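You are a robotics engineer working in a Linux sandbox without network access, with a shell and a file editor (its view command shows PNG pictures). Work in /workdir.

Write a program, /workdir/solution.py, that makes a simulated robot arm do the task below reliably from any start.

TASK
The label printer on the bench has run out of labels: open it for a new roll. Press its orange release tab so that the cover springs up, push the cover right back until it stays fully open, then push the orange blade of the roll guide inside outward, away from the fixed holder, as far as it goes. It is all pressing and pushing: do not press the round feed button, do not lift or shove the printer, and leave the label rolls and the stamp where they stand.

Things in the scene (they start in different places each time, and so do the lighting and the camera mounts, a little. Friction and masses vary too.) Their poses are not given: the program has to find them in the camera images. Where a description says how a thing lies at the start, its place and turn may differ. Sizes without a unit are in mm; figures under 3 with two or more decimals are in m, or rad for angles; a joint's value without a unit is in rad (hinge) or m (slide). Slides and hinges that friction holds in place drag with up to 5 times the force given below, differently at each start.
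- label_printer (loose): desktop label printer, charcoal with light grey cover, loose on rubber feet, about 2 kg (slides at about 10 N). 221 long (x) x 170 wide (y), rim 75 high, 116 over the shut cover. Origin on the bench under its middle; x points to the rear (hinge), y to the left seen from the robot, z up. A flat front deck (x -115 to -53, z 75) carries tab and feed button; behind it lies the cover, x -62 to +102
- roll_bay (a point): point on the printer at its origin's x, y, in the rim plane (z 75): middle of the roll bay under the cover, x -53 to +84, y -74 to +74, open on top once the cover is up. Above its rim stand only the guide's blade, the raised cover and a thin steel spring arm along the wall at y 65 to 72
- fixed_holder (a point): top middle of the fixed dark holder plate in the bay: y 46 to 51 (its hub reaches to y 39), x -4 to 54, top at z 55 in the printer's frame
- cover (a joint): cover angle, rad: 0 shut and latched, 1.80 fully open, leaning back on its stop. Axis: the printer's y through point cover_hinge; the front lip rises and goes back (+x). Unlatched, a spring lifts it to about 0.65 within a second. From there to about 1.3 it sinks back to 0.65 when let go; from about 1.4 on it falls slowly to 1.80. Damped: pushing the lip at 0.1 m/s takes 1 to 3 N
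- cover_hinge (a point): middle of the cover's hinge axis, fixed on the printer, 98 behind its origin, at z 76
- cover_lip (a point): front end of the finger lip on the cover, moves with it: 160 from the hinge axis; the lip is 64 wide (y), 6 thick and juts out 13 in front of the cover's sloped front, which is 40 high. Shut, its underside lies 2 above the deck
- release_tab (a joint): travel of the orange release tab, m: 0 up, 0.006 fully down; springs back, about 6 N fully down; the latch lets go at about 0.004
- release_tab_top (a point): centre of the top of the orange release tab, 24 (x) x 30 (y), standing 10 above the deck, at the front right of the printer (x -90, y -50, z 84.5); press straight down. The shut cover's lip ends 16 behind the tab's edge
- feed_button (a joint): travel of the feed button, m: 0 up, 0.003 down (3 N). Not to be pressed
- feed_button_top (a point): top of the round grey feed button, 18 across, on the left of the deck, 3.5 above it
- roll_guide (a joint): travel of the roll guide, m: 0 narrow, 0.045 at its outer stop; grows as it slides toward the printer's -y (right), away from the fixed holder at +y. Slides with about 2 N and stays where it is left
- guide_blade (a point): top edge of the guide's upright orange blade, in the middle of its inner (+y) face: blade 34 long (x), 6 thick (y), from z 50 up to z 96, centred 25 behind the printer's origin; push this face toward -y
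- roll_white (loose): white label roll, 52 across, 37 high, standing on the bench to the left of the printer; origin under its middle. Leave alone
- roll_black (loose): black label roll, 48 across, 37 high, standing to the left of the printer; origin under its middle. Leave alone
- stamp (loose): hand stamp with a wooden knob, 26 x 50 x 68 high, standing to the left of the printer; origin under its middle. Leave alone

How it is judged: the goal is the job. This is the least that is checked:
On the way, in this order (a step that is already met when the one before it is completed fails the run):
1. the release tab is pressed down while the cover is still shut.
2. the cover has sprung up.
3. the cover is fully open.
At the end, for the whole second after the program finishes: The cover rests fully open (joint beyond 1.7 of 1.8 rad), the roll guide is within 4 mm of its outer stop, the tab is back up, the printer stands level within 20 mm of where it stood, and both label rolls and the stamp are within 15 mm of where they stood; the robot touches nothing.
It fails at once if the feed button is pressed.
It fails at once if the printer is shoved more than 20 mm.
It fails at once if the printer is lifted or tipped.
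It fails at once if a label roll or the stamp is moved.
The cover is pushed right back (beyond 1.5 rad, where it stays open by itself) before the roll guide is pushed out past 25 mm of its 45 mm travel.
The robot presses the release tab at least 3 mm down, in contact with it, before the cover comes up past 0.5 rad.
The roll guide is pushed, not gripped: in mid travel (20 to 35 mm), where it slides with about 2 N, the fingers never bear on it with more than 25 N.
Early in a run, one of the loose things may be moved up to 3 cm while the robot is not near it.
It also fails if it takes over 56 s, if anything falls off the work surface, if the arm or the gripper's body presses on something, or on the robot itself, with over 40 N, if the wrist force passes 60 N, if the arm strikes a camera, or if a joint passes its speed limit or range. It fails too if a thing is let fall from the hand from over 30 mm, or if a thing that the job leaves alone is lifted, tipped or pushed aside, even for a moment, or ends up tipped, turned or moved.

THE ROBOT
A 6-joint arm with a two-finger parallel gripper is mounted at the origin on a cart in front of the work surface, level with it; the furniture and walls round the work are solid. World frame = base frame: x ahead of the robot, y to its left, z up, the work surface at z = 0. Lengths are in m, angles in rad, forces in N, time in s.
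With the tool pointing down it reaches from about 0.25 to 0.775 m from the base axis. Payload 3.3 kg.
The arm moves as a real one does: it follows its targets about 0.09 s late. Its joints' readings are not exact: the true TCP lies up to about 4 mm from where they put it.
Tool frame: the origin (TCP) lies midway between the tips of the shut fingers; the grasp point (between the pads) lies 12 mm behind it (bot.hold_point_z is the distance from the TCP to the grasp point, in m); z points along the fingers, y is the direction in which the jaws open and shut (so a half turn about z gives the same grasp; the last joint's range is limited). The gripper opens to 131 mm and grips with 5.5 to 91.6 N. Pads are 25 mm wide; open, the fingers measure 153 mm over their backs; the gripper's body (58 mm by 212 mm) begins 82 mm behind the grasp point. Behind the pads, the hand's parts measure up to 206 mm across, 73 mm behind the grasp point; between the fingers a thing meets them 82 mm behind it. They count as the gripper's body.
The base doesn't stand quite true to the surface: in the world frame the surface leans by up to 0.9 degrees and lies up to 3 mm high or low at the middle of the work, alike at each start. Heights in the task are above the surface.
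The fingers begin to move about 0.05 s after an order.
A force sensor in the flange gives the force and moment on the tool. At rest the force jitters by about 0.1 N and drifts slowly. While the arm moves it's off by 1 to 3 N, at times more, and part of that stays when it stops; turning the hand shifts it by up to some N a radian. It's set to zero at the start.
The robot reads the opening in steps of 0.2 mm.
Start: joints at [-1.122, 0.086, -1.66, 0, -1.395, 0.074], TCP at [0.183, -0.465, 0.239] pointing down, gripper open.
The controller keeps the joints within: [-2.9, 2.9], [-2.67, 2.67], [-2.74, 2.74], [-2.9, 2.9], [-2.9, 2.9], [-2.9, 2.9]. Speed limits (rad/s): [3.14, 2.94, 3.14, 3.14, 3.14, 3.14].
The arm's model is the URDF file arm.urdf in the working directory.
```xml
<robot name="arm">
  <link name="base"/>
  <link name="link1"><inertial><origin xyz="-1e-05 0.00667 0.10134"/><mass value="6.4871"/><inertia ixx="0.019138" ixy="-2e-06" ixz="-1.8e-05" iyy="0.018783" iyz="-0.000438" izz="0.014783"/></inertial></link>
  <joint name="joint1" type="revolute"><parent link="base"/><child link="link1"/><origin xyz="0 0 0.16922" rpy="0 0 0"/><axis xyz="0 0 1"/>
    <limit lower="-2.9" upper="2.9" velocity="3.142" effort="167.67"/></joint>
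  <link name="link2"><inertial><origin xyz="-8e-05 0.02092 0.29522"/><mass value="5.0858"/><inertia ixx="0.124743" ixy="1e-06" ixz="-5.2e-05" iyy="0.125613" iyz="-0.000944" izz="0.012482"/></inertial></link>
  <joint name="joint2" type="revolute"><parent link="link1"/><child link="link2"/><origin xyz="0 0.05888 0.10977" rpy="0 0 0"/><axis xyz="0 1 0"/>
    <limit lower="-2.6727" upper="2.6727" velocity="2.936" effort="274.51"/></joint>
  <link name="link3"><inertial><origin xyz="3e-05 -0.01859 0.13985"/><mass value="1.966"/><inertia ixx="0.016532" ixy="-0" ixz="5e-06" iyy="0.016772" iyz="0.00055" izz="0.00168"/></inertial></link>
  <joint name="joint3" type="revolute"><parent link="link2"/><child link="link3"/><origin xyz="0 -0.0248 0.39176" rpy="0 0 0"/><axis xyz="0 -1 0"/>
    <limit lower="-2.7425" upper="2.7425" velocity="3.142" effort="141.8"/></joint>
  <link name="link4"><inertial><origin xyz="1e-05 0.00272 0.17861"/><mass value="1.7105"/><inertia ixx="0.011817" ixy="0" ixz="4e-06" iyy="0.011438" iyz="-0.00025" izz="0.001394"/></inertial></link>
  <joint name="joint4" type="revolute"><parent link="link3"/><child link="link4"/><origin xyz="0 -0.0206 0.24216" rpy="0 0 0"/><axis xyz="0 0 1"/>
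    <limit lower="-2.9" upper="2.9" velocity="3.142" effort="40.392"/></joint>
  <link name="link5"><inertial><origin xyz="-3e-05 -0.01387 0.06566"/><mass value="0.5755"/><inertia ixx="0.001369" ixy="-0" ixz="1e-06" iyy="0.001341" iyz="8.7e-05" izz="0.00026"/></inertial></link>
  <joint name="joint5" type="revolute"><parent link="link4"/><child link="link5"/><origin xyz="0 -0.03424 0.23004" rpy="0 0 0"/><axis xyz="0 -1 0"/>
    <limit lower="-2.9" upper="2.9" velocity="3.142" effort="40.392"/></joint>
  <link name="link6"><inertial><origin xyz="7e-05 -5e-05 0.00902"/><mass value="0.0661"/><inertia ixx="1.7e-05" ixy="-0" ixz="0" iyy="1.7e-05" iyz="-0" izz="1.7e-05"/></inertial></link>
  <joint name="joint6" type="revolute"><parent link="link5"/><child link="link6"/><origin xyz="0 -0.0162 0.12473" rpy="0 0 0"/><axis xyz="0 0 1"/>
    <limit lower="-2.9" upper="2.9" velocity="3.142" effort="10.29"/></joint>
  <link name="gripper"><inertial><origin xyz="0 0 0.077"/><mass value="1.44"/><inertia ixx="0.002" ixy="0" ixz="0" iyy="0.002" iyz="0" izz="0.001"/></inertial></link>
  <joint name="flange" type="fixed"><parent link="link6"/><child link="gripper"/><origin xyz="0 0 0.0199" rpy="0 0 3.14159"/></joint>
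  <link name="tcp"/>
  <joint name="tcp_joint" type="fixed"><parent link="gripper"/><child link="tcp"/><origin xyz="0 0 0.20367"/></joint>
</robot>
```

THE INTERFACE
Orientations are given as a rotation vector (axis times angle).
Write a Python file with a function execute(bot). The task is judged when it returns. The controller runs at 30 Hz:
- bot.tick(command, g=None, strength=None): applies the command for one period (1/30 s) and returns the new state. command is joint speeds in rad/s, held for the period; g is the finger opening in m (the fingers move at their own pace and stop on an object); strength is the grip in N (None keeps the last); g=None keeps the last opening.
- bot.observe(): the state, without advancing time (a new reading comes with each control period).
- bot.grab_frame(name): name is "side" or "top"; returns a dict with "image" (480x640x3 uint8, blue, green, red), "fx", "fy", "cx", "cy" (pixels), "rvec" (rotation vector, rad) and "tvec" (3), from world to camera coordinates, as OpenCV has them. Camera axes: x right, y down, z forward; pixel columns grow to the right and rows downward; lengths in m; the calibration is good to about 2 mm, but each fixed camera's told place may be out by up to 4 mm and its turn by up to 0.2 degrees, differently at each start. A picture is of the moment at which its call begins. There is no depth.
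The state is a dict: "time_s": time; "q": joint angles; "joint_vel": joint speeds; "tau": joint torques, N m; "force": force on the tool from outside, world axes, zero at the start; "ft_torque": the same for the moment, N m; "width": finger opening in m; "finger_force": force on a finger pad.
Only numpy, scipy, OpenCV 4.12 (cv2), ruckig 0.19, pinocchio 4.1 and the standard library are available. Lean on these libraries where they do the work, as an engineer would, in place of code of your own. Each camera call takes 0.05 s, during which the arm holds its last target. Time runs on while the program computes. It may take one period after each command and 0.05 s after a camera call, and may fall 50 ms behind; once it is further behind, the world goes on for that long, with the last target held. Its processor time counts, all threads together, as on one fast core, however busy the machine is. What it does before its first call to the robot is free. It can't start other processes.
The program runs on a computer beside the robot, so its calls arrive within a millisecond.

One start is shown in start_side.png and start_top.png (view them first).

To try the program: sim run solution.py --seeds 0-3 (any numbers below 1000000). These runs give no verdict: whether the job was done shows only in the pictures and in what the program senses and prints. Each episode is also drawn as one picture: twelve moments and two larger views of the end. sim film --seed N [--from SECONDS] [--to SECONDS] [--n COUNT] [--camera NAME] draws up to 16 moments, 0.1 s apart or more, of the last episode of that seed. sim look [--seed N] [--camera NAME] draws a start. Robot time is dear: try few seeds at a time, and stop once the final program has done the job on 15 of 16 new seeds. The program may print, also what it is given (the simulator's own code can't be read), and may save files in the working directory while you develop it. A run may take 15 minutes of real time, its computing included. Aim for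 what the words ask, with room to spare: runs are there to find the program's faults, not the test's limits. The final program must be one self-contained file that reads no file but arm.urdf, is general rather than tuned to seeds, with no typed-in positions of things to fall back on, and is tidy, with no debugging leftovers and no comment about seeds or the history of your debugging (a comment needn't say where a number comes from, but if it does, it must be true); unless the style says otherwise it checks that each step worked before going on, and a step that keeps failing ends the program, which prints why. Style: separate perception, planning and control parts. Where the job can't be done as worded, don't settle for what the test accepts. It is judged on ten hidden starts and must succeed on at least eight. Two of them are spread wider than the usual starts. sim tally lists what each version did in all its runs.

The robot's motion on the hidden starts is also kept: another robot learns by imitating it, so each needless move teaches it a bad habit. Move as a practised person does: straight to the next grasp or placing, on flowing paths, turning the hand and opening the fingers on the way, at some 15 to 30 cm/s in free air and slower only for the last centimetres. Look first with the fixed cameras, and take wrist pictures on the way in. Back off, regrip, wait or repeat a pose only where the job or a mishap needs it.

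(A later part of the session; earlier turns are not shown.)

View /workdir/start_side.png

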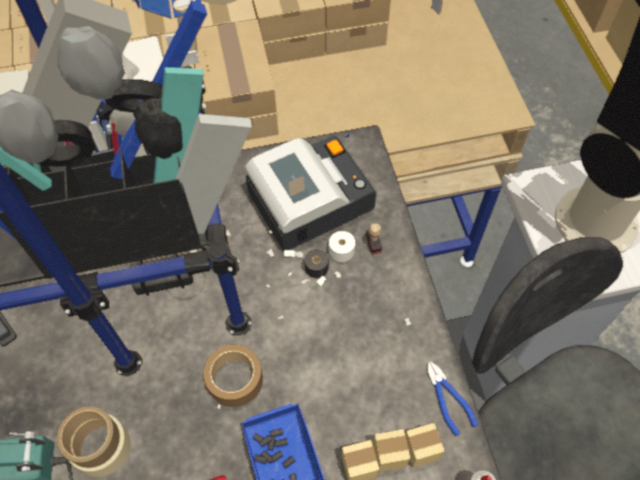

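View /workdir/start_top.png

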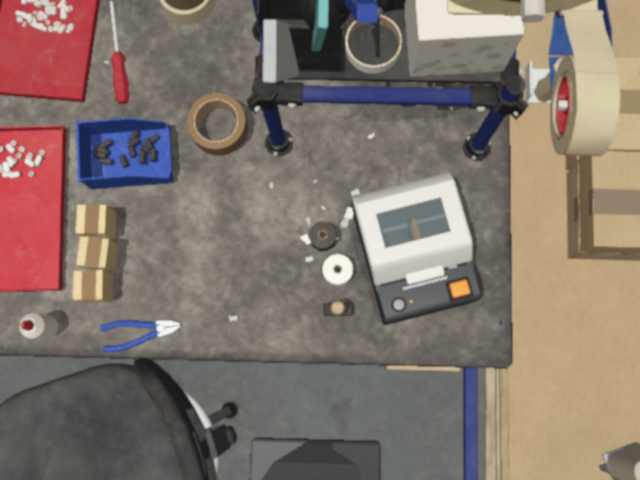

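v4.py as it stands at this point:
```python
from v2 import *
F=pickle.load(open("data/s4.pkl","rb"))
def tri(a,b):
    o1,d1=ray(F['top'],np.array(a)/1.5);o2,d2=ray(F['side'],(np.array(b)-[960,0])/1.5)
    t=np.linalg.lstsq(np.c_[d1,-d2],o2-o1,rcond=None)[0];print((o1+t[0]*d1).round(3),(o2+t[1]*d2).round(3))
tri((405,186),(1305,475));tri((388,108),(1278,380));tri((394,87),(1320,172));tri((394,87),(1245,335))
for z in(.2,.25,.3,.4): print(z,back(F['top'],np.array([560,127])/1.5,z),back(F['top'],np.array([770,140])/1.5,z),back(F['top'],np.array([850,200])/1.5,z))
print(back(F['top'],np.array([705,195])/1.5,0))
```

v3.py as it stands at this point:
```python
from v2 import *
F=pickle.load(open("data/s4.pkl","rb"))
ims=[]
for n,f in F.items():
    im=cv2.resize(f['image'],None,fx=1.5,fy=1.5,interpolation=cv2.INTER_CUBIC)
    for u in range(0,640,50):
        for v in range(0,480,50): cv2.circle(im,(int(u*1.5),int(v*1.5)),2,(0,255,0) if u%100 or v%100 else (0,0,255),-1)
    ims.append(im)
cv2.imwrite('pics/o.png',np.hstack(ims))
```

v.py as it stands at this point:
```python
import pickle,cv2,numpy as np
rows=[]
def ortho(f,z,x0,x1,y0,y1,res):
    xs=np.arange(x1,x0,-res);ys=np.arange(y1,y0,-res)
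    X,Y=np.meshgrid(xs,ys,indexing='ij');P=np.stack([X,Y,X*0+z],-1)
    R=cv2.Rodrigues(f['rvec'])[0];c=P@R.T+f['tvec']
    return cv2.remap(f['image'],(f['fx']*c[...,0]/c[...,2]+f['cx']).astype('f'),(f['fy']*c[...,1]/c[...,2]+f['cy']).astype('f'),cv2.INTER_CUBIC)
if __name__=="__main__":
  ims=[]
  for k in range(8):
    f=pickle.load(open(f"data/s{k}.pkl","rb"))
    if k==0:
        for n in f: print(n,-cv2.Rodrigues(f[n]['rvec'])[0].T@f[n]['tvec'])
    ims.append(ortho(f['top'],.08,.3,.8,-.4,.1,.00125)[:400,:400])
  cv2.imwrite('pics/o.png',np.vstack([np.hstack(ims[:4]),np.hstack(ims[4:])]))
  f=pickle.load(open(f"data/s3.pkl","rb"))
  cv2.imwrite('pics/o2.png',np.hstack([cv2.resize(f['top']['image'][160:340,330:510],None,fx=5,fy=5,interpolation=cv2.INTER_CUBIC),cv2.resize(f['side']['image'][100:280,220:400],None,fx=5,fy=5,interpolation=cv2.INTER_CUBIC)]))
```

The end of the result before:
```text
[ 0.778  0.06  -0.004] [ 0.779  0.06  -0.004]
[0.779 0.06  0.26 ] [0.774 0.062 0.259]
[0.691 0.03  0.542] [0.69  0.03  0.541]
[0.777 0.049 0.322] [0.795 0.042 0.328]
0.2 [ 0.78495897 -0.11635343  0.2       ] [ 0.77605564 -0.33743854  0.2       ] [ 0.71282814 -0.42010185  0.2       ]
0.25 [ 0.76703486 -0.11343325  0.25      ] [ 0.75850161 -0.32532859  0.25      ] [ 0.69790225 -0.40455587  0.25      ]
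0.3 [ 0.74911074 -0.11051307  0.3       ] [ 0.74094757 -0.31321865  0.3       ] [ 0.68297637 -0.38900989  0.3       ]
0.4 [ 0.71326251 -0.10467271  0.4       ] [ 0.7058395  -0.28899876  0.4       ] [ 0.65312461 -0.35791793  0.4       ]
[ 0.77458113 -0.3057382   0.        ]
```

```bash
cd /workdir; cat >> v4.py <<'E'
print('chair');tri((200,514),(1672,548));tri((310,712),(1885,385));tri((270,590),(1730,420))
print('epi')
im=cv2.resize(F['side']['image'],None,fx=1.5,fy=1.5)
for uv in[(200,514),(270,590),(305,680),(615,25),(770,20),(394,87),(880,198)]:
    for z in np.arange(-.3,.8,.1):
        p=back(F['top'],np.array(uv)/1.5,z);q=(proj(F['side'],p)*1.5).astype(int)
        cv2.circle(im,tuple(q),2,(0,0,255),-1);cv2.putText(im,"%.1f"%z,tuple(q),0,.35,(0,255,0))
cv2.imwrite('pics/o.png',im)
import pinocchio as pin
m=pin.buildModelFromUrdf('arm.urdf');d=m.createData();pin.framesForwardKinematics(m,d,np.array([-1.122, 0.086, -1.66, 0, -1.395, 0.074]));print(d.oMf[m.getFrameId('tcp')])
for z in(0,.1,.2,.3):print(z,back(F['top'],np.array([200,514])/1.5,z),back(F['top'],np.array([290,640])/1.5,z))
E
python3 v4.py
```

View /workdir/pics/o.png

```text
[ 0.778  0.06  -0.004] [ 0.779  0.06  -0.004]
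[0.779 0.06  0.26 ] [0.774 0.062 0.259]
[0.691 0.03  0.542] [0.69  0.03  0.541]
[0.777 0.049 0.322] [0.795 0.042 0.328]
0.2 [ 0.78495897 -0.11635343  0.2       ] [ 0.77605564 -0.33743854  0.2       ] [ 0.71282814 -0.42010185  0.2       ]
0.25 [ 0.76703486 -0.11343325  0.25      ] [ 0.75850161 -0.32532859  0.25      ] [ 0.69790225 -0.40455587  0.25      ]
0.3 [ 0.74911074 -0.11051307  0.3       ] [ 0.74094757 -0.31321865  0.3       ] [ 0.68297637 -0.38900989  0.3       ]
0.4 [ 0.71326251 -0.10467271  0.4       ] [ 0.7058395  -0.28899876  0.4       ] [ 0.65312461 -0.35791793  0.4       ]
[ 0.77458113 -0.3057382   0.        ]
chair
[0.375 0.273 0.05 ] [0.367 0.278 0.051]
[0.178 0.125 0.159] [0.102 0.186 0.178]
[0.298 0.171 0.159] [0.284 0.18  0.162]
epi
  R =
    0.366085    -0.930581  0.000257141
   -0.930581    -0.366085 -0.000533963
 0.000591032 -4.38148e-05           -1
  p =  0.183132 -0.465465  0.238694

0 [0.37590165 0.28519259 0.        ] [0.23511603 0.17341012 0.        ]
0.1 [0.37432228 0.26157751 0.1       ] [0.24357208 0.15776307 0.1       ]
0.2 [0.37274292 0.23796244 0.2       ] [0.25202813 0.14211602 0.2       ]
0.3 [0.37116355 0.21434736 0.3       ] [0.26048418 0.12646897 0.3       ]
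```

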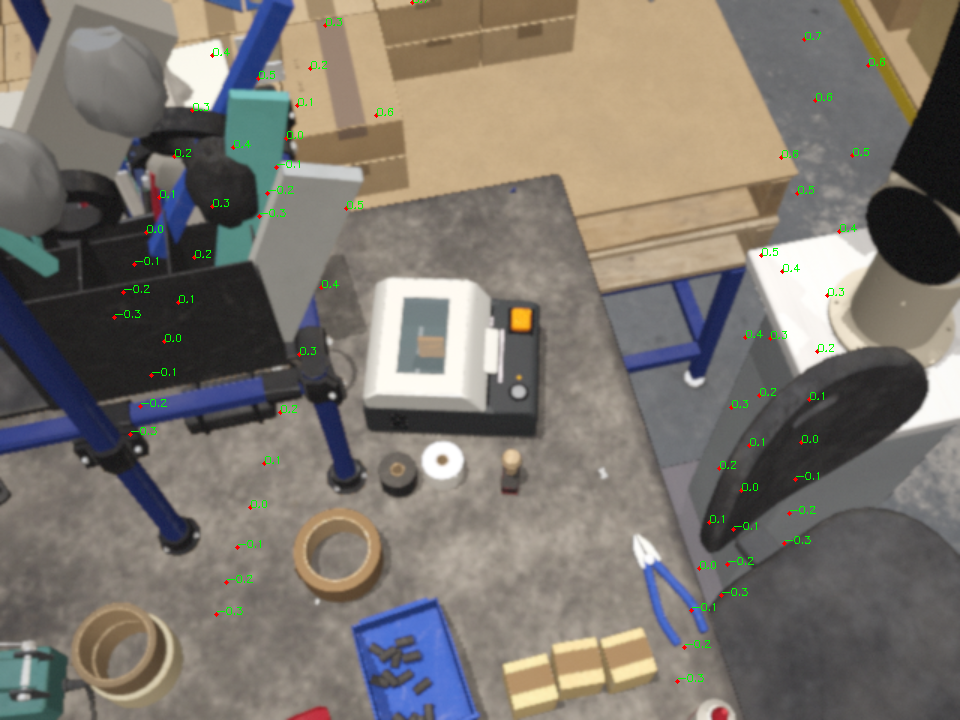

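```bash
cd /workdir; cat > solution.py <<'E'
"""Open the label printer: press the release tab, push the cover back, push the roll guide out.

Units are m, rad, N and s. A tool pose is (x, y, z, yaw, lean): the TCP in the world, the heading of the
hand, and how far the hand leans back from vertical with the fingertips ahead.
"""
from dataclasses import dataclass

import cv2
import numpy as np
import pinocchio as pin
from scipy.ndimage import convolve1d, map_coordinates
from scipy.optimize import least_squares

DT = 1 / 30

# The printer, in its own frame.
TAB_TOP = np.array([-0.090, -0.050, 0.0845])
TAB_AREA = 0.024 * 0.030
HINGE = np.array([0.098, 0.0, 0.076])
WINDOW_CENTRE = np.array([0.032, 0.0, 0.116])
WINDOW_HALF = np.array([0.029, 0.055])
COVER_SPRUNG = 0.65
BLADE_X, BLADE_HALF_LENGTH, BLADE_THICKNESS = 0.025, 0.017, 0.006
BLADE_BOTTOM, BLADE_TOP = 0.050, 0.096


class Failure(Exception):
    """A step could not be done."""


@dataclass
class Printer:
    x: float
    y: float
    yaw: float
    z: float = 0.0

    @property
    def rotation(self):
        return pin.rpy.rpyToMatrix(0.0, 0.0, float(self.yaw))

    def to_world(self, points):
        return np.asarray(points) @ self.rotation.T + [self.x, self.y, self.z]

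    def to_local(self, points):
        return (np.asarray(points) - [self.x, self.y, self.z]) @ self.rotation

    def tool_pose(self, point, lean):
        return np.r_[self.to_world(point), self.yaw, lean]


# ---------------------------------------------------------------- perception

class View:
    """One calibrated picture."""

    def __init__(self, frame):
        self.image = frame["image"]
        self.grey = cv2.cvtColor(self.image, cv2.COLOR_BGR2GRAY).astype(np.float32)
        self.rotation = cv2.Rodrigues(np.asarray(frame["rvec"], float))[0]
        self.shift = np.asarray(frame["tvec"], float)
        self.focal = np.array([frame["fx"], frame["fy"]])
        self.centre = np.array([frame["cx"], frame["cy"]])

    def project(self, points):
        seen = points @ self.rotation.T + self.shift
        return seen[..., :2] / seen[..., 2:] * self.focal + self.centre

    def on_plane(self, pixels, height):
        rays = np.insert((pixels - self.centre) / self.focal, 2, 1.0, axis=-1) @ self.rotation
        eye = -self.shift @ self.rotation
        return eye + rays * (height - eye[2]) / rays[..., 2:]

    def sample(self, points, layer=None):
        pixels = self.project(points)
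        layer = self.grey if layer is None else layer
        return map_coordinates(layer, [pixels[..., 1], pixels[..., 0]], order=1, mode="nearest")


def window_outline(per_side):
    """Points along the four edges of the cover's window, and the outward normals there."""
    points, normals = [], []
    for normal in np.array([[1, 0], [-1, 0], [0, 1], [0, -1]]):
        for along in np.linspace(-0.85, 0.85, per_side):
            points.append(WINDOW_CENTRE + np.r_[(normal + along * normal[::-1]) * WINDOW_HALF, 0.0])
            normals.append(np.r_[normal, 0.0])
    return np.array(points), np.array(normals)


def place(poses, points):
    """World positions of printer-frame points for each (x, y, yaw) in poses."""
    x, y, yaw = poses.T[:, :, None]
    cos, sin = np.cos(yaw), np.sin(yaw)
    return np.stack(np.broadcast_arrays(x + cos * points[:, 0] - sin * points[:, 1],
                                        y + sin * points[:, 0] + cos * points[:, 1], points[:, 2]), axis=-1)


def poses_round_tabs(view):
    """Printer poses, at every heading, that put the tab on an orange patch of about its size."""
    orange = cv2.inRange(cv2.cvtColor(view.image, cv2.COLOR_BGR2HSV), (5, 110, 130), (28, 255, 255))
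    yaws = np.radians(np.arange(-90, 90, 2.0))
    offsets = place(np.c_[np.zeros((len(yaws), 2)), yaws], TAB_TOP[None])[:, 0, :2]
    poses = [np.empty((0, 3))]
    for contour in cv2.findContours(orange, cv2.RETR_LIST, cv2.CHAIN_APPROX_SIMPLE)[0]:
        if cv2.contourArea(contour) > 50:
            patch = view.on_plane(contour[:, 0], TAB_TOP[2])[:, :2].astype(np.float32)
            centre, size, _ = cv2.minAreaRect(patch)
            if 0.4 < size[0] * size[1] / TAB_AREA < 2.0 and max(size) < 2.2 * min(size):
                poses.append(np.c_[centre - offsets, yaws])
    return np.vstack(poses)


def poses_near(printer):
    """Printer poses on a grid round an earlier one."""
    shifts = np.arange(-0.040, 0.041, 0.005)
    grid = np.meshgrid(shifts, shifts, np.radians(np.arange(-12, 13, 4)))
    return np.stack(grid, axis=-1).reshape(-1, 3) + [printer.x, printer.y, printer.yaw]


def fit_window(view, candidates):
    """The printer's pose from the dark window in its shut, light cover; None if that is not seen."""
    if not len(candidates):
        return None
    points, normals = window_outline(5)
    contrast = (view.sample(place(candidates, points + 0.006 * normals))
                - view.sample(place(candidates, points - 0.006 * normals)))
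    pose = candidates[np.argmax(np.minimum(contrast, 70).mean(axis=1))]

    points, normals = window_outline(14)
    for reach in (0.008, 0.004):
        steps = np.linspace(-reach, reach, 33)
        printer = Printer(*pose)
        profiles = view.sample(printer.to_world(points[:, None] + normals[:, None] * steps[:, None]))
        rise = np.maximum(np.diff(profiles, axis=1), 0) ** 2 + 1e-9
        offsets = rise @ (steps[1:] + steps[:-1]) / 2 / rise.sum(axis=1)
        sharp = profiles[:, -1] - profiles[:, 0] > 25
        if sharp.mean() < 0.6:
            return None
        edges = printer.to_world(points + normals * offsets[:, None])
        fit = least_squares(lambda p: ((Printer(*p).to_local(edges) - points) * normals).sum(axis=1)[sharp],
                            pose, loss="soft_l1", f_scale=0.0005, x_scale=[1, 1, 20], gtol=None, xtol=1e-5)
        pose = fit.x
    return Printer(*pose) if np.median(np.abs(fit.fun)) < 0.0012 else None


# ---------------------------------------------------------------- planning

def timed_path(start, legs, blend=0.3):
    """Tool poses, one per period, through legs of (pose, speed), with corners and speed changes rounded."""
    poses = np.array([start] + [pose for pose, _ in legs])
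    moves = np.diff(poses, axis=0)
    durations = np.maximum(np.linalg.norm(moves[:, :3], axis=1) / [speed for _, speed in legs],
                           np.linalg.norm(moves[:, 3:], axis=1) / 1.2)
    times = np.r_[0.0, np.cumsum(durations + 1e-6)]
    kernel = np.hanning(2 * round(blend / DT / 2) + 3)[1:-1]
    half = len(kernel) // 2
    ticks = np.arange(1 - half, np.ceil(times[-1] / DT) + half + 1) * DT
    samples = np.column_stack([np.interp(ticks, times, column) for column in poses.T])
    return convolve1d(samples, kernel / kernel.sum(), axis=0, mode="nearest")


def cover_point(angle, radius, height):
    """Printer-frame point at a radius along the cover's underside and a height above it."""
    cos, sin = np.cos(angle), np.sin(angle)
    return HINGE + [height * sin - radius * cos, 0.0, radius * sin + height * cos]


# ---------------------------------------------------------------- control

class Arm:
    def __init__(self, bot):
        self.bot = bot
        self.model = pin.buildModelFromUrdf("arm.urdf")
        self.data = self.model.createData()
        self.tcp = self.model.getFrameId("tcp")
        self.state = bot.observe()
        self.q_target = np.array(self.state["q"], float)
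        frame = self.frame(self.q_target)
        self.target = np.r_[frame.translation, np.arctan2(frame.rotation[1, 0], frame.rotation[0, 0]), 0.0]

    def frame(self, q):
        pin.framesForwardKinematics(self.model, self.data, q)
        return self.data.oMf[self.tcp].copy()

    @property
    def position(self):
        return self.frame(np.asarray(self.state["q"], float)).translation

    @property
    def force(self):
        return np.asarray(self.state["force"], float)

    def solve(self, pose):
        rotation = pin.rpy.rpyToMatrix(np.pi, -pose[4], pose[3])
        q = self.q_target.copy()
        for _ in range(10):
            frame = self.frame(q)
            error = np.r_[pose[:3] - frame.translation, pin.log3(rotation @ frame.rotation.T)]
            if np.linalg.norm(error) < 1e-6:
                return q
            jacobian = pin.computeFrameJacobian(self.model, self.data, q, self.tcp, pin.LOCAL_WORLD_ALIGNED)
            q += np.linalg.lstsq(jacobian, error, rcond=1e-3)[0]
        raise Failure("the printer is out of the arm's reach")

    def step(self, pose):
        speeds = (self.solve(pose) - self.q_target) / DT
        speeds /= max(1.0, np.max(np.abs(speeds) / (0.8 * self.model.velocityLimit)))
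        self.state = self.bot.tick(speeds, g=0.0, strength=40.0)
        self.q_target += speeds * DT
        self.target = np.array(pose)

    def follow(self, legs, blend=0.3):
        for pose in timed_path(self.target, legs, blend):
            self.step(pose)

    def hold(self, seconds):
        for _ in range(round(seconds / DT)):
            self.step(self.target)
E
cat > dev.py <<'E'
import pickle,time,numpy as np,sys,os
sys.path.insert(0,'/workdir')
class Log:
    def __init__(s,b): s.b=b;s.L=[];s.F=[];s.hold_point_z=b.hold_point_z
    def observe(s): return s.b.observe()
    def tick(s,c,g=None,strength=None):
        r=s.b.tick(c,g=g,strength=strength);s.L.append(dict(r,cmd=np.array(c)));return r
    def grab_frame(s,n):
        f=s.b.grab_frame(n);s.F.append((s.L[-1]['time_s'] if s.L else 0,n,f));return f
    def save(s):
        k=int(abs(s.F[0][2]['tvec']).sum()*1e6)%100000
        pickle.dump((s.L,s.F),open(f'data/r{k}.pkl','wb'));print('log',k)
E
cat > t1.py <<'E'
from solution import *
import pickle,time
for k in range(8):
    F=pickle.load(open(f"data/s{k}.pkl","rb"))
    for n in F:
        t=time.process_time();v=View(F[n]);c=poses_round_tabs(v);p=fit_window(v,c);t1=time.process_time();p2=fit_window(v,poses_near(Printer(p.x+.022,p.y-.022,p.yaw+.1)))
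        print(k,n,len(c),np.round([p.x,p.y,np.degrees(p.yaw),p2.x,p2.y,np.degrees(p2.yaw)],4),round(t1-t,3),round(time.process_time()-t1,3))
E
python3 t1.py
cat > e1.py <<'E'
import sys;sys.path.insert(0,'/workdir')
from dev import *
from solution import *
def execute(b):
    b=Log(b)
    try: run(b)
    finally: b.save()
def run(b):
    a=Arm(b);ps=[]
    for n in('top','side'):
        v=View(b.grab_frame(n));p=fit_window(v,poses_round_tabs(v));ps.append([p.x,p.y,p.yaw])
    P=Printer(*np.mean(ps,0));print(ps)
    def shot(m):
        print(m,a.state['time_s'],P.to_local(a.position).round(4),P.to_local(a.target[:3]).round(4),a.force.round(1));b.grab_frame('top');b.grab_frame('side')
    a.follow([(P.tool_pose(TAB_TOP+[0,0,.045],0),.28)],.5);a.hold(.3);shot('hover')
    v=View(b.F[-1][2]);p=fit_window(v,poses_near(P));print(p)
    P=Printer(*(np.mean(ps,0)+np.array([p.x,p.y,p.yaw])-ps[1]))
    a.follow([(P.tool_pose(TAB_TOP+[0,0,.01],0),.1)]);a.hold(.2);f0=a.force
    while a.force[2]-f0[2]<9 and a.target[2]>.068: a.step(a.target-[0,0,.01*DT,0,0])
    shot('press')
    a.follow([(P.tool_pose(TAB_TOP+[0,0,.03],0),.1)]);a.hold(1);shot('up')
    L=np.radians(30)
    a.follow([(P.tool_pose(cover_point(.45,.145,-.013),L),.1)]);shot('under')
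    a.follow([(P.tool_pose(cover_point(t,.145,-.010),L),.08) for t in np.linspace(.5,1.15,12)]);shot('mid')
    a.follow([(P.tool_pose(cover_point(t,.145,-.010),L),.08) for t in np.linspace(1.2,1.58,12)]);shot('end')
    a.follow([(P.tool_pose([.025,.025,.15],L),.15)]);shot('back');a.hold(1);shot('back2')
    a.follow([(P.tool_pose([.025,.025,.083],L),.08)]);a.hold(.3);shot('in');f0=a.force
    d=P.rotation[:,1]
    while (a.force-f0)@d<11 and P.to_local(a.target[:3])[1]>-.05: a.step(a.target-np.r_[d*.025*DT,0,0])
    shot('pushed')
    p=P.to_local(a.position)
    a.follow([(P.tool_pose(p+[0,.01,0],L),.1),(P.tool_pose(p+[-.1,.01,.1],L),.2)]);shot('out')
E
sim run e1.py --seeds 0
```

```text
0 top 90 [ 5.1850e-01  2.0000e-04 -4.0359e+00  5.1850e-01  2.0000e-04 -4.0371e+00] 0.023 0.025
0 side 90 [ 0.5221  0.0078 -3.8777  0.5221  0.0078 -3.8696] 0.019 0.025
1 top 90 [ 0.5253  0.0173 13.7155  0.5253  0.0173 13.7166] 0.016 0.023
1 side 90 [ 0.5257  0.02   13.2837  0.5257  0.02   13.2791] 0.017 0.023
2 top 90 [  0.5685  -0.0936 -11.4542   0.5685  -0.0936 -11.4539] 0.014 0.02
2 side 180 [  0.5711  -0.0991 -11.6234   0.5711  -0.0991 -11.6224] 0.017 0.019
3 top 90 [0.5659 0.052  0.1549 0.5659 0.052  0.1533] 0.013 0.022
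3 side 90 [0.5613 0.0584 0.1368 0.5613 0.0584 0.149 ] 0.016 0.024
4 top 90 [  0.6148  -0.0491 -15.4077   0.6148  -0.0491 -15.4143] 0.016 0.022
4 side 90 [  0.6151  -0.0439 -15.7729   0.6151  -0.0439 -15.7744] 0.017 0.021
5 top 90 [ 0.5242 -0.071   9.8937  0.5242 -0.071   9.8943] 0.014 0.02
5 side 90 [ 0.53   -0.0707 10.1577  0.53   -0.0707 10.1569] 0.018 0.023
6 top 90 [  0.5314  -0.0965 -17.9474   0.5314  -0.0965 -17.9481] 0.014 0.021
6 side 90 [  0.5328  -0.0966 -17.7003   0.5328  -0.0966 -17.7015] 0.015 0.021
7 top 90 [  0.5372  -0.0477 -25.7177   0.5372  -0.0477 -25.7207] 0.014 0.022
7 side 90 [  0.536   -0.0466 -25.6925   0.536   -0.0466 -25.6921] 0.017 0.025
seed 0: ran (20.6 s)
  peaks (forces smoothed over 0.04 s; joint_speed as a share of its limit): {'wrist_N': 19.96, 'joint_speed': 0.28}
  printed:
    [[np.float64(0.5658863215006728), np.float64(0.052030550113175554), np.float64(0.00270397401922765)], [np.float64(0.5613235983491504), np.float64(0.05844596414670899), np.float64(0.002387909902355128)]]
    hover 2.9667 [-0.09   -0.05    0.1302] [-0.09   -0.05    0.1295] [-10.3  -4.4   0.3]
    Printer(x=np.float64(0.5613064278764488), y=np.float64(0.05843178105566148), yaw=np.float64(0.0024384098270135287), z=0.0)
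    press 5.9 [-0.0896 -0.05    0.076 ] [-0.09   -0.05    0.0745] [-13.2  -4.4  15.8]
    up 7.7 [-0.0897 -0.05    0.115 ] [-0.09   -0.05    0.1145] [-10.2  -4.2  -0.5]
    under 8.8 [-0.0394 -0.0014  0.1278] [-0.0382  0.      0.1274] [-8.8 -4.3 -4.5]
    mid 10.5 [3.030e-02 1.000e-04 2.049e-01] [0.0296 0.     0.2043] [-8.3 -3.9 -4. ]
    end 11.6667 [0.0897 0.     0.2212] [ 0.0893 -0.      0.2211] [-8.6 -4.7 -3.8]
    back 12.7 [0.0246 0.0227 0.1494] [0.025 0.025 0.15 ] [-9.  -4.5 -4.8]
    back2 13.8 [0.0253 0.0251 0.1505] [0.025 0.025 0.15 ] [-8.7 -4.7 -4. ]
    in 15.3333 [0.0249 0.0251 0.0826] [0.025 0.025 0.083] [-8.6 -4.1 -3.7]
    pushed 17.9667 [ 0.0252 -0.0349  0.0834] [ 0.025  -0.0383  0.083 ] [-6.4 11.2  3.8]
    out 19.2 [-0.0718 -0.0265  0.1868] [-0.0748 -0.0249  0.1834] [-9.3 -4.4 -2.9]
    log 15657
seed 0 drawn, picture: /workdir/pics/film_9_0.png
1 run
```

View /workdir/pics/film_9_0.png

```bash
cd /workdir; cat > show.py <<'E'
import sys,pickle
from solution import *
def load(k):
    L,F=pickle.load(open(f'data/r{k}.pkl','rb'))
    ps=[]
    for t,n,f in F[:2]:
        v=View(f);p=fit_window(v,poses_round_tabs(v));ps.append([p.x,p.y,p.yaw])
    return L,F,Printer(*np.mean(ps,0))
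def frames(k,sel=None,out='pics/o.png',cols=6):
    L,F,P=load(k);ims=[]
    for i,(t,n,f) in enumerate(F):
        if sel and i not in sel: continue
        c=View(f).project(P.to_world([0.02,0,.12]));im=cv2.resize(cv2.getRectSubPix(f['image'],(220,220),tuple(c)),(330,330),interpolation=cv2.INTER_CUBIC)
        cv2.putText(im,f"{i} {t:.1f}",(3,15),0,.5,(0,255,0));ims.append(im)
    while len(ims)%cols: ims.append(ims[0]*0)
    cv2.imwrite(out,np.vstack([np.hstack(ims[i:i+cols]) for i in range(0,len(ims),cols)]))
def trace(k,a,b,st=1):
    L,F,P=load(k);m=pin.buildModelFromUrdf('arm.urdf');d=m.createData()
    for s in L[::st]:
        if a<=s['time_s']<=b:
            pin.framesForwardKinematics(m,d,s['q']);print(f"{s['time_s']:.2f}",(P.to_local(d.oMf[m.getFrameId('tcp')].translation)*1000).round(1),(s['force']@P.rotation).round(1),round(s['width'],4))
if __name__=="__main__":
    np.set_printoptions(suppress=True)
    if len(sys.argv)==2: frames(sys.argv[1])
    else: trace(sys.argv[1],*map(eval,sys.argv[2:]))
E
python3 show.py 15657; python3 show.py 15657 0 4 4;  python3 show.py 15657 4 6.4 1; python3 show.py 15657 7.7 12 3;python3 show.py 15657 15.3 18.5 2
```

View /workdir/pics/o.png

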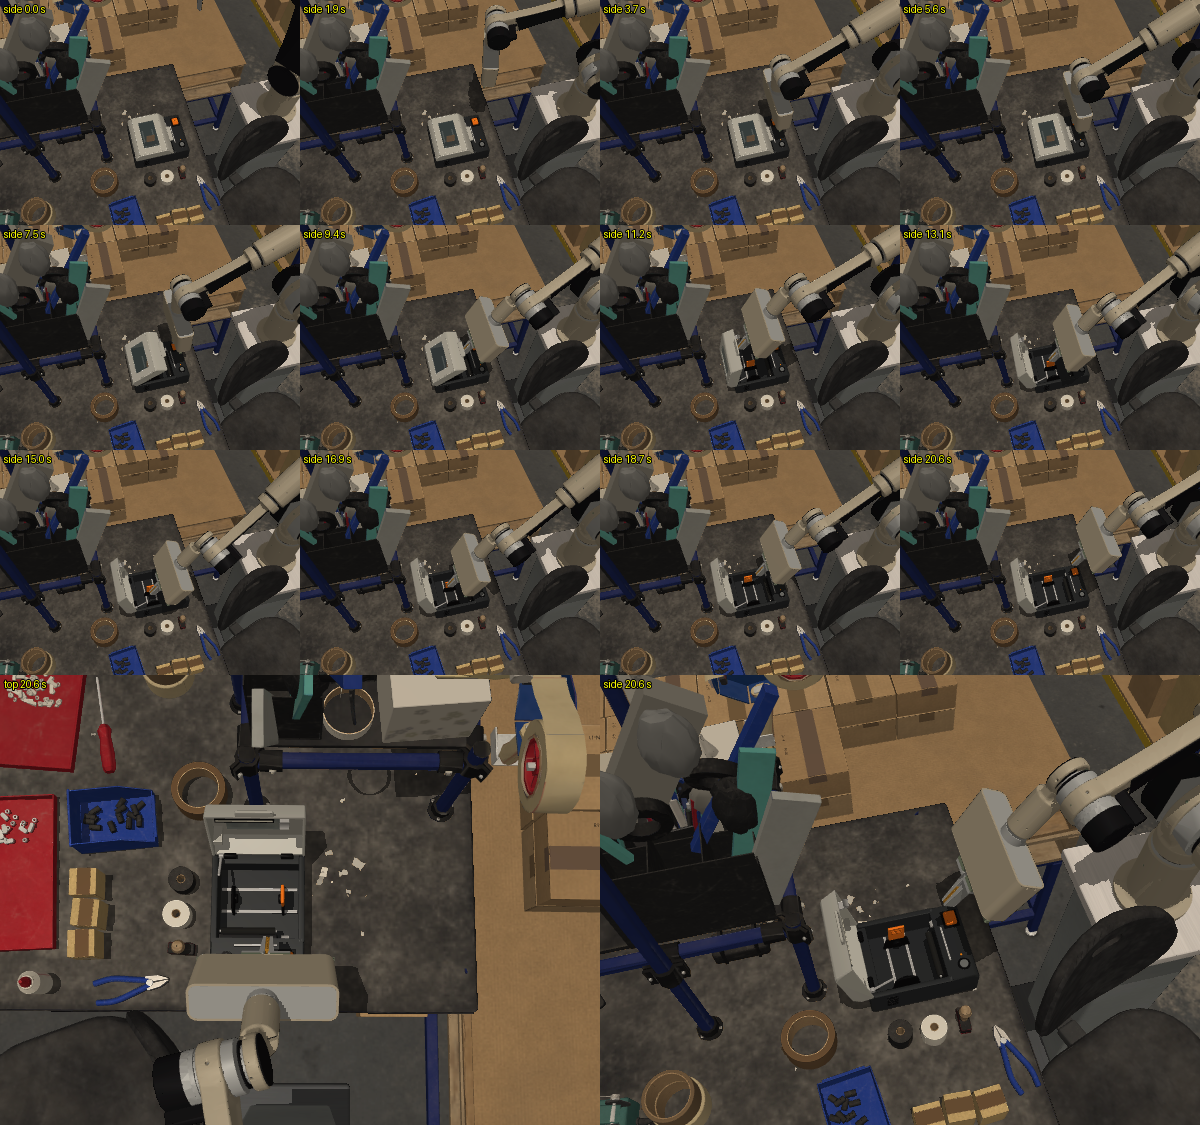

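```text
0.13 [-382.  -519.3  238.1] [-0.2 -0.2  0.2] 0.1312
0.27 [-382.  -519.3  238.1] [-0.1 -0.3  0. ] 0.1131
0.40 [-379.3 -514.6  236.7] [-1.6 -1.4  0.9] 0.0828
0.53 [-368.4 -497.1  232.4] [-1.7 -0.3 -1.3] 0.0517
0.67 [-351.2 -469.   226.4] [-2.   0.2  0.6] 0.0205
0.80 [-331.8 -437.7  219.5] [-3.   0.3 -0.5] 0.0015
0.93 [-312.4 -406.5  212.4] [-3.3 -0.5 -1.5] 0.0004
1.07 [-293.1 -375.5  205.3] [-4.1  1.2  0. ] 0.0004
1.20 [-273.8 -344.4  198.1] [-3.5  0.6 -0.6] 0.0004
1.33 [-254.4 -313.3  191. ] [-6.6 -0.3 -0.3] 0.0004
1.47 [-235.1 -282.3  183.8] [-5.8 -1.  -0.4] 0.0004
1.60 [-215.4 -251.5  178.4] [-6.7 -0.1  0.2] 0.0004
1.73 [-195.8 -220.4  172.1] [-6.2 -1.   0.3] 0.0004
1.87 [-178.8 -188.7  162.7] [-7.6 -2.2 -0.2] 0.0004
2.00 [-160.4 -157.6  154.8] [-8.6 -2.9  0.2] 0.0004
2.13 [-140.9 -126.7  147.9] [-9.5 -2.9  0.6] 0.0004
2.27 [-121.8  -96.2  140.8] [-9.7 -2.9  0.8] 0.0004
2.40 [-105.2  -69.6  134.5] [-9.4 -3.2 -0.9] 0.0004
2.53 [-95.  -54.1 130.7] [-11.2  -3.7   0.1] 0.0004
2.67 [-91.3 -50.2 129.9] [-10.1  -4.2  -0.2] 0.0004
2.80 [-90.6 -50.1 130.2] [-10.1  -4.6  -0.4] 0.0004
2.93 [-90.1 -50.1 130.3] [-10.1  -4.5  -0.3] 0.0004
3.17 [-89.8 -50.1 129.8] [-10.6  -4.4  -0.5] 0.0004
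3.30 [-87.5 -49.9 128.2] [-10.2  -4.5   0.8] 0.0004
3.43 [-86.6 -49.8 117.4] [-10.   -4.2   1.1] 0.0004
3.57 [-89.4 -50.1 102. ] [-10.1  -5.2  -0.4] 0.0004
3.70 [-90.4 -50.1  94.4] [-10.3  -4.3  -0.5] 0.0004
3.83 [-90.  -50.1  94.1] [-10.3  -4.5   0.1] 0.0004
3.97 [-90.  -50.1  94.1] [-10.2  -4.4  -0. ] 0.0004
4.00 [-89.8 -50.1  94.1] [-10.6  -4.   -0. ] 0.0004
4.03 [-89.6 -50.   94.1] [-10.5  -4.1   0.3] 0.0004
4.07 [-89.3 -50.   94.1] [-10.1  -4.1   0.8] 0.0004
4.10 [-89.2 -50.   94. ] [-10.2  -4.4   0.1] 0.0004
4.13 [-89.1 -50.   93.9] [-10.   -4.8   0.4] 0.0004
4.17 [-89.1 -50.   93.7] [-10.4  -4.4   0.1] 0.0004
4.20 [-89.1 -50.   93.5] [-10.1  -4.2   0.4] 0.0004
4.23 [-89.1 -50.   93.3] [-10.   -4.4   0.2] 0.0004
4.27 [-89.2 -50.   93. ] [-10.   -4.3   0.2] 0.0004
4.30 [-89.2 -50.   92.7] [-10.   -4.3   0.3] 0.0004
4.33 [-89.3 -50.   92.3] [-10.3  -4.2   0.1] 0.0004
4.37 [-89.3 -50.   91.9] [-10.3  -4.1  -0.2] 0.0004
4.40 [-89.3 -50.   91.4] [-10.6  -4.1   0.2] 0.0004
4.43 [-89.4 -50.   90.9] [-10.4  -4.    0. ] 0.0004
4.47 [-89.4 -50.   90.5] [-10.2  -4.1  -0.4] 0.0004
4.50 [-89.5 -50.   90. ] [-9.8 -4.3  0.2] 0.0004
4.53 [-89.6 -50.   89.6] [-10.1  -4.   -0.1] 0.0004
4.57 [-89.6 -50.1  89.2] [-9.9 -4.3  0.2] 0.0004
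4.60 [-89.6 -50.   88.8] [-9.8 -4.1  0.2] 0.0004
4.63 [-89.7 -50.   88.4] [-10.   -4.1   0.3] 0.0004
4.67 [-89.7 -50.   88.1] [-10.2  -4.8  -0.1] 0.0004
4.70 [-89.7 -50.1  87.7] [-10.4  -4.2   0.5] 0.0004
4.73 [-89.7 -50.   87.4] [-10.   -4.6   0.4] 0.0004
4.77 [-89.7 -50.1  87.1] [-10.5  -4.6   0.1] 0.0004
4.80 [-89.7 -50.   86.7] [-10.1  -4.4   0. ] 0.0004
4.83 [-89.7 -50.   86.4] [-10.2  -4.5   0.3] 0.0004
4.87 [-89.7 -49.9  86. ] [-10.2  -4.5   0.4] 0.0004
4.90 [-89.7 -49.9  85.7] [-10.   -4.3   0.2] 0.0004
4.93 [-89.6 -49.9  85.4] [-9.9 -3.9  0.2] 0.0004
4.97 [-89.7 -49.9  85. ] [-10.   -4.2   0.4] 0.0004
5.00 [-89.7 -49.8  84.7] [-10.2  -4.3   0.3] 0.0004
5.03 [-89.7 -49.9  84.3] [-10.2  -4.3   0. ] 0.0004
5.07 [-89.7 -49.9  84. ] [-10.2  -4.6  -0.1] 0.0004
5.10 [-89.7 -49.9  83.7] [-10.4  -4.4  -0. ] 0.0004
5.13 [-89.7 -50.   83.4] [-10.6  -4.6   0. ] 0.0004
5.17 [-89.7 -50.   83. ] [-10.6  -5.1   0.1] 0.0004
5.20 [-89.7 -50.   82.7] [-10.5  -4.6  -0. ] 0.0004
5.23 [-89.7 -50.   82.4] [-10.3  -4.7   1.9] 0.0004
5.27 [-89.7 -50.   82.1] [-10.4  -4.8   2.3] 0.0004
5.30 [-89.7 -50.   81.8] [-10.6  -4.4   2.2] 0.0004
5.33 [-89.6 -50.   81.5] [-11.   -4.6   2.7] 0.0004
5.37 [-89.6 -50.   81.2] [-10.7  -4.5   3.1] 0.0004
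5.40 [-89.6 -50.   80.9] [-11.3  -4.2   2.7] 0.0004
5.43 [-89.6 -50.   80.5] [-11.1  -4.5   3.1] 0.0004
5.47 [-89.6 -50.   80.2] [-11.2  -4.7   3.6] 0.0004
5.50 [-89.6 -50.   79.9] [-11.5  -5.    3.4] 0.0004
5.53 [-89.6 -50.   79.5] [-11.1  -5.    3.7] 0.0004
5.57 [-89.7 -50.   79.2] [-11.4  -5.2   4.3] 0.0004
5.60 [-89.6 -50.   78.9] [-11.5  -5.2   3.8] 0.0004
5.63 [-89.6 -50.   78.5] [-11.6  -4.8   4.4] 0.0004
5.67 [-89.6 -50.   78.2] [-11.1  -5.    4.9] 0.0004
5.70 [-89.6 -50.   77.8] [-11.5  -5.    4.7] 0.0004
5.73 [-89.6 -50.   77.5] [-10.9  -5.4   5.5] 0.0004
5.77 [-89.6 -50.   77.1] [-11.1  -5.3   4.9] 0.0004
5.80 [-89.6 -50.   76.8] [-11.3  -5.1   5.2] 0.0004
5.83 [-89.6 -50.   76.5] [-11.3  -5.3   5.3] 0.0004
5.87 [-89.6 -50.   76.2] [-11.8  -5.3   8.4] 0.0004
5.90 [-89.6 -50.   76. ] [-13.2  -4.4  15.8] 0.0004
6.03 [-89.5 -50.   76. ] [-14.6  -3.8  19.6] 0.0004
6.07 [-89.5 -50.   76. ] [-14.7  -3.8  19.9] 0.0004
6.10 [-89.5 -50.   76. ] [-14.7  -3.5  19.9] 0.0004
6.13 [-89.5 -50.   76. ] [-14.8  -3.9  19.7] 0.0004
6.17 [-89.6 -50.   76. ] [-15.1  -3.7  19.8] 0.0004
6.20 [-89.5 -50.   76. ] [-14.5  -3.7  19.4] 0.0004
6.23 [-89.7 -50.   76.2] [-8.4 -3.7  9.2] 0.0004
6.27 [-89.8 -50.   76.9] [-5.5 -4.1  3.8] 0.0004
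6.30 [-90.1 -50.   78.5] [-6.3 -4.3  2.3] 0.0004
6.33 [-90.8 -50.1  80.8] [-8.  -4.5  1.1] 0.0004
6.37 [-91.9 -50.3  83.8] [-10.7  -4.7  -1.5] 0.0004
6.40 [-92.8 -50.3  87.3] [-11.   -4.5  -1.5] 0.0004
7.83 [-89.8 -50.  115. ] [-10.3  -4.   -0.4] 0.0004
7.93 [-89.7 -50.  115.1] [-9.8 -4.  -1.2] 0.0004
8.03 [-85.5 -47.7 115.7] [-9.7 -5.3 -0.8] 0.0004
8.13 [-79.7 -42.2 116.7] [-10.3  -5.2  -1.3] 0.0004
8.23 [-73.5 -35.5 118.9] [-10.4  -4.6  -0.6] 0.0004
8.33 [-66.5 -28.6 121.3] [-9.8 -6.1 -1.2] 0.0004
8.43 [-59.3 -21.9 123.3] [-10.5  -5.3  -2.3] 0.0004
8.53 [-52.3 -15.2 125. ] [-9.6 -3.8 -3.4] 0.0004
8.63 [-45.2  -8.6 126.8] [-8.9 -5.6 -4.5] 0.0004
8.73 [-40.4  -3.4 127.8] [-8.1 -3.9 -3.6] 0.0004
8.93 [-37.8  -0.1 128.3] [-9.4 -4.5 -4.4] 0.0004
9.03 [-37.5  -0.1 128.5] [-8.8 -4.8 -3.9] 0.0004
9.13 [-37.2  -0.1 128.9] [-8.9 -4.5 -4.6] 0.0004
9.23 [-35.5   0.2 133.6] [-9.5 -4.5 -5.4] 0.0004
9.33 [-30.8   1.7 142.7] [-8.2 -4.  -4.7] 0.0004
9.43 [-26.5   1.8 150.8] [-9.  -3.9 -5. ] 0.0004
9.53 [-22.1   1.2 158.6] [-8.6 -4.2 -6.1] 0.0004
9.63 [-17.2   0.8 166.6] [-8.3 -4.4 -5. ] 0.0004
9.73 [-12.2   0.5 172.5] [-9.  -4.  -5.4] 0.0004
9.83 [ -7.1   0.2 177.3] [-9.1 -3.8 -4.8] 0.0004
9.93 [ -1.7   0.1 182.2] [-9.8 -3.8 -5.5] 0.0004
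10.03 [  4.2  -0.  187.3] [-9.  -3.1 -6.2] 0.0004
10.13 [ 10.4  -0.  192.2] [-8.5 -4.  -6.1] 0.0004
10.23 [ 16.9  -0.  196.8] [-9.9 -3.9 -5.1] 0.0004
10.33 [ 23.5   0.  201.1] [-8.7 -4.4 -5.1] 0.0004
10.43 [ 28.9   0.1 204.2] [-8.2 -4.3 -4.3] 0.0004
10.63 [ 30.2   0.  204.7] [-8.9 -4.1 -4. ] 0.0004
10.73 [ 30.2  -0.  204.7] [-9.  -4.2 -4.6] 0.0004
10.83 [ 31.4  -0.1 205.6] [-10.2  -4.5  -5.2] 0.0004
10.93 [ 37.5  -0.  208.9] [-9.3 -5.  -5.6] 0.0004
11.03 [ 45.9   0.1 212.4] [-9.  -4.8 -4.5] 0.0004
11.13 [ 53.6   0.1 214.8] [-9.4 -4.8 -4.5] 0.0004
11.23 [ 61.1   0.  216.8] [-9.4 -3.5 -4.6] 0.0004
11.33 [ 68.9  -0.  218.7] [-9.8 -4.5 -4.6] 0.0004
11.43 [ 76.7   0.1 220.2] [-8.9 -4.4 -5.1] 0.0004
11.53 [ 84.3   0.  221.1] [-8.8 -4.6 -3.9] 0.0004
11.63 [ 89.1   0.  221.3] [-8.5 -4.6 -3.2] 0.0004
11.83 [ 89.7  -0.  221. ] [-8.9 -4.3 -4.1] 0.0004
11.93 [ 89.5  -0.1 220.8] [-7.2 -4.4 -2.7] 0.0004
15.33 [24.9 25.1 82.6] [-8.6 -4.1 -3.7] 0.0004
15.50 [24.9 24.8 82.6] [-8.6 -4.1 -3.7] 0.0004
15.57 [25.1 23.5 82.6] [-8.3 -4.2 -4. ] 0.0004
15.63 [25.4 21.8 82.5] [-7.9 -4.  -4.1] 0.0004
15.70 [25.4 20.2 82.4] [-8.5 -3.8 -4. ] 0.0004
15.77 [25.6 18.6 82.8] [-8.2 -4.  -3.9] 0.0004
15.83 [25.7 16.9 83.1] [-8.4 -3.5 -4. ] 0.0004
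15.90 [25.6 15.3 83.3] [-8.4 -3.7 -4.4] 0.0004
15.97 [25.4 13.6 83.4] [-8.4 -3.4 -4.4] 0.0004
16.03 [25.4 12.  83.4] [-8.2 -3.9 -3.9] 0.0004
16.10 [25.4 10.4 83.4] [-8.3 -0.  -4.4] 0.0004
16.17 [25.4  9.5 83.5] [-9.5  2.5 -4.6] 0.0004
16.23 [25.4  8.2 83.5] [-9.3  2.7 -5. ] 0.0004
16.30 [25.4  6.6 83.5] [-9.1  2.2 -5.1] 0.0004
16.37 [25.5  4.9 83.5] [-9.5  2.1 -4.5] 0.0004
16.43 [25.4  3.3 83.5] [-9.8  1.8 -4.6] 0.0004
16.50 [25.5  1.6 83.5] [-9.1  2.8 -4.9] 0.0004
16.57 [25.4 -0.1 83.5] [-9.1  2.9 -4.6] 0.0004
16.63 [25.5 -1.7 83.6] [-9.4  2.6 -4.6] 0.0004
16.70 [25.4 -3.4 83.5] [-9.7  2.9 -4.6] 0.0004
16.77 [25.5 -5.1 83.6] [-9.8  2.5 -4.5] 0.0004
16.83 [25.5 -6.7 83.6] [-9.4  2.8 -4.4] 0.0004
16.90 [25.5 -8.4 83.6] [-8.7  2.7 -4. ] 0.0004
16.97 [ 25.5 -10.1  83.5] [-9.6  2.  -4.1] 0.0004
17.03 [ 25.5 -11.7  83.6] [-9.4  2.4 -3. ] 0.0004
17.10 [ 25.5 -13.4  83.6] [-8.8  2.9 -2.9] 0.0004
17.17 [ 25.5 -15.1  83.6] [-9.2  2.6 -2.6] 0.0004
17.23 [ 25.5 -16.8  83.6] [-8.9  2.1 -2.5] 0.0004
17.30 [ 25.4 -18.4  83.6] [-9.2  2.4 -2.5] 0.0004
17.37 [ 25.5 -20.1  83.6] [-8.6  2.4 -2.2] 0.0004
17.43 [ 25.4 -21.8  83.5] [-8.4  2.2 -1.9] 0.0004
17.50 [ 25.4 -23.4  83.6] [-8.4  2.2 -1. ] 0.0004
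17.57 [ 25.4 -25.1  83.5] [-8.1  3.1 -1.5] 0.0004
17.63 [ 25.4 -26.8  83.5] [-7.6  3.  -0.4] 0.0004
17.70 [ 25.3 -28.5  83.5] [-7.7  2.7  0.6] 0.0004
17.77 [ 25.3 -30.1  83.5] [-7.3  2.7  1.2] 0.0004
17.83 [ 25.3 -31.8  83.5] [-6.6  3.1  2.1] 0.0004
17.90 [ 25.2 -33.5  83.4] [-5.7  3.2  2.4] 0.0004
17.97 [ 25.2 -34.9  83.4] [-6.4 11.2  3.8] 0.0004
18.13 [ 25.4 -35.8  83.6] [-8.6 12.4  5.1] 0.0004
18.20 [ 25.4 -35.8  83.7] [-8.6 12.3  4.7] 0.0004
18.27 [ 25.4 -35.3  83.6] [-8.2  9.1  0.8] 0.0004
18.33 [ 25.6 -33.4  84.1] [-7.3 -4.9 -3.8] 0.0004
18.40 [ 24.1 -30.8  86.1] [-6.5 -4.2 -5. ] 0.0004
18.47 [ 18.3 -28.2  90.5] [-7.  -3.8 -6.3] 0.0004
```

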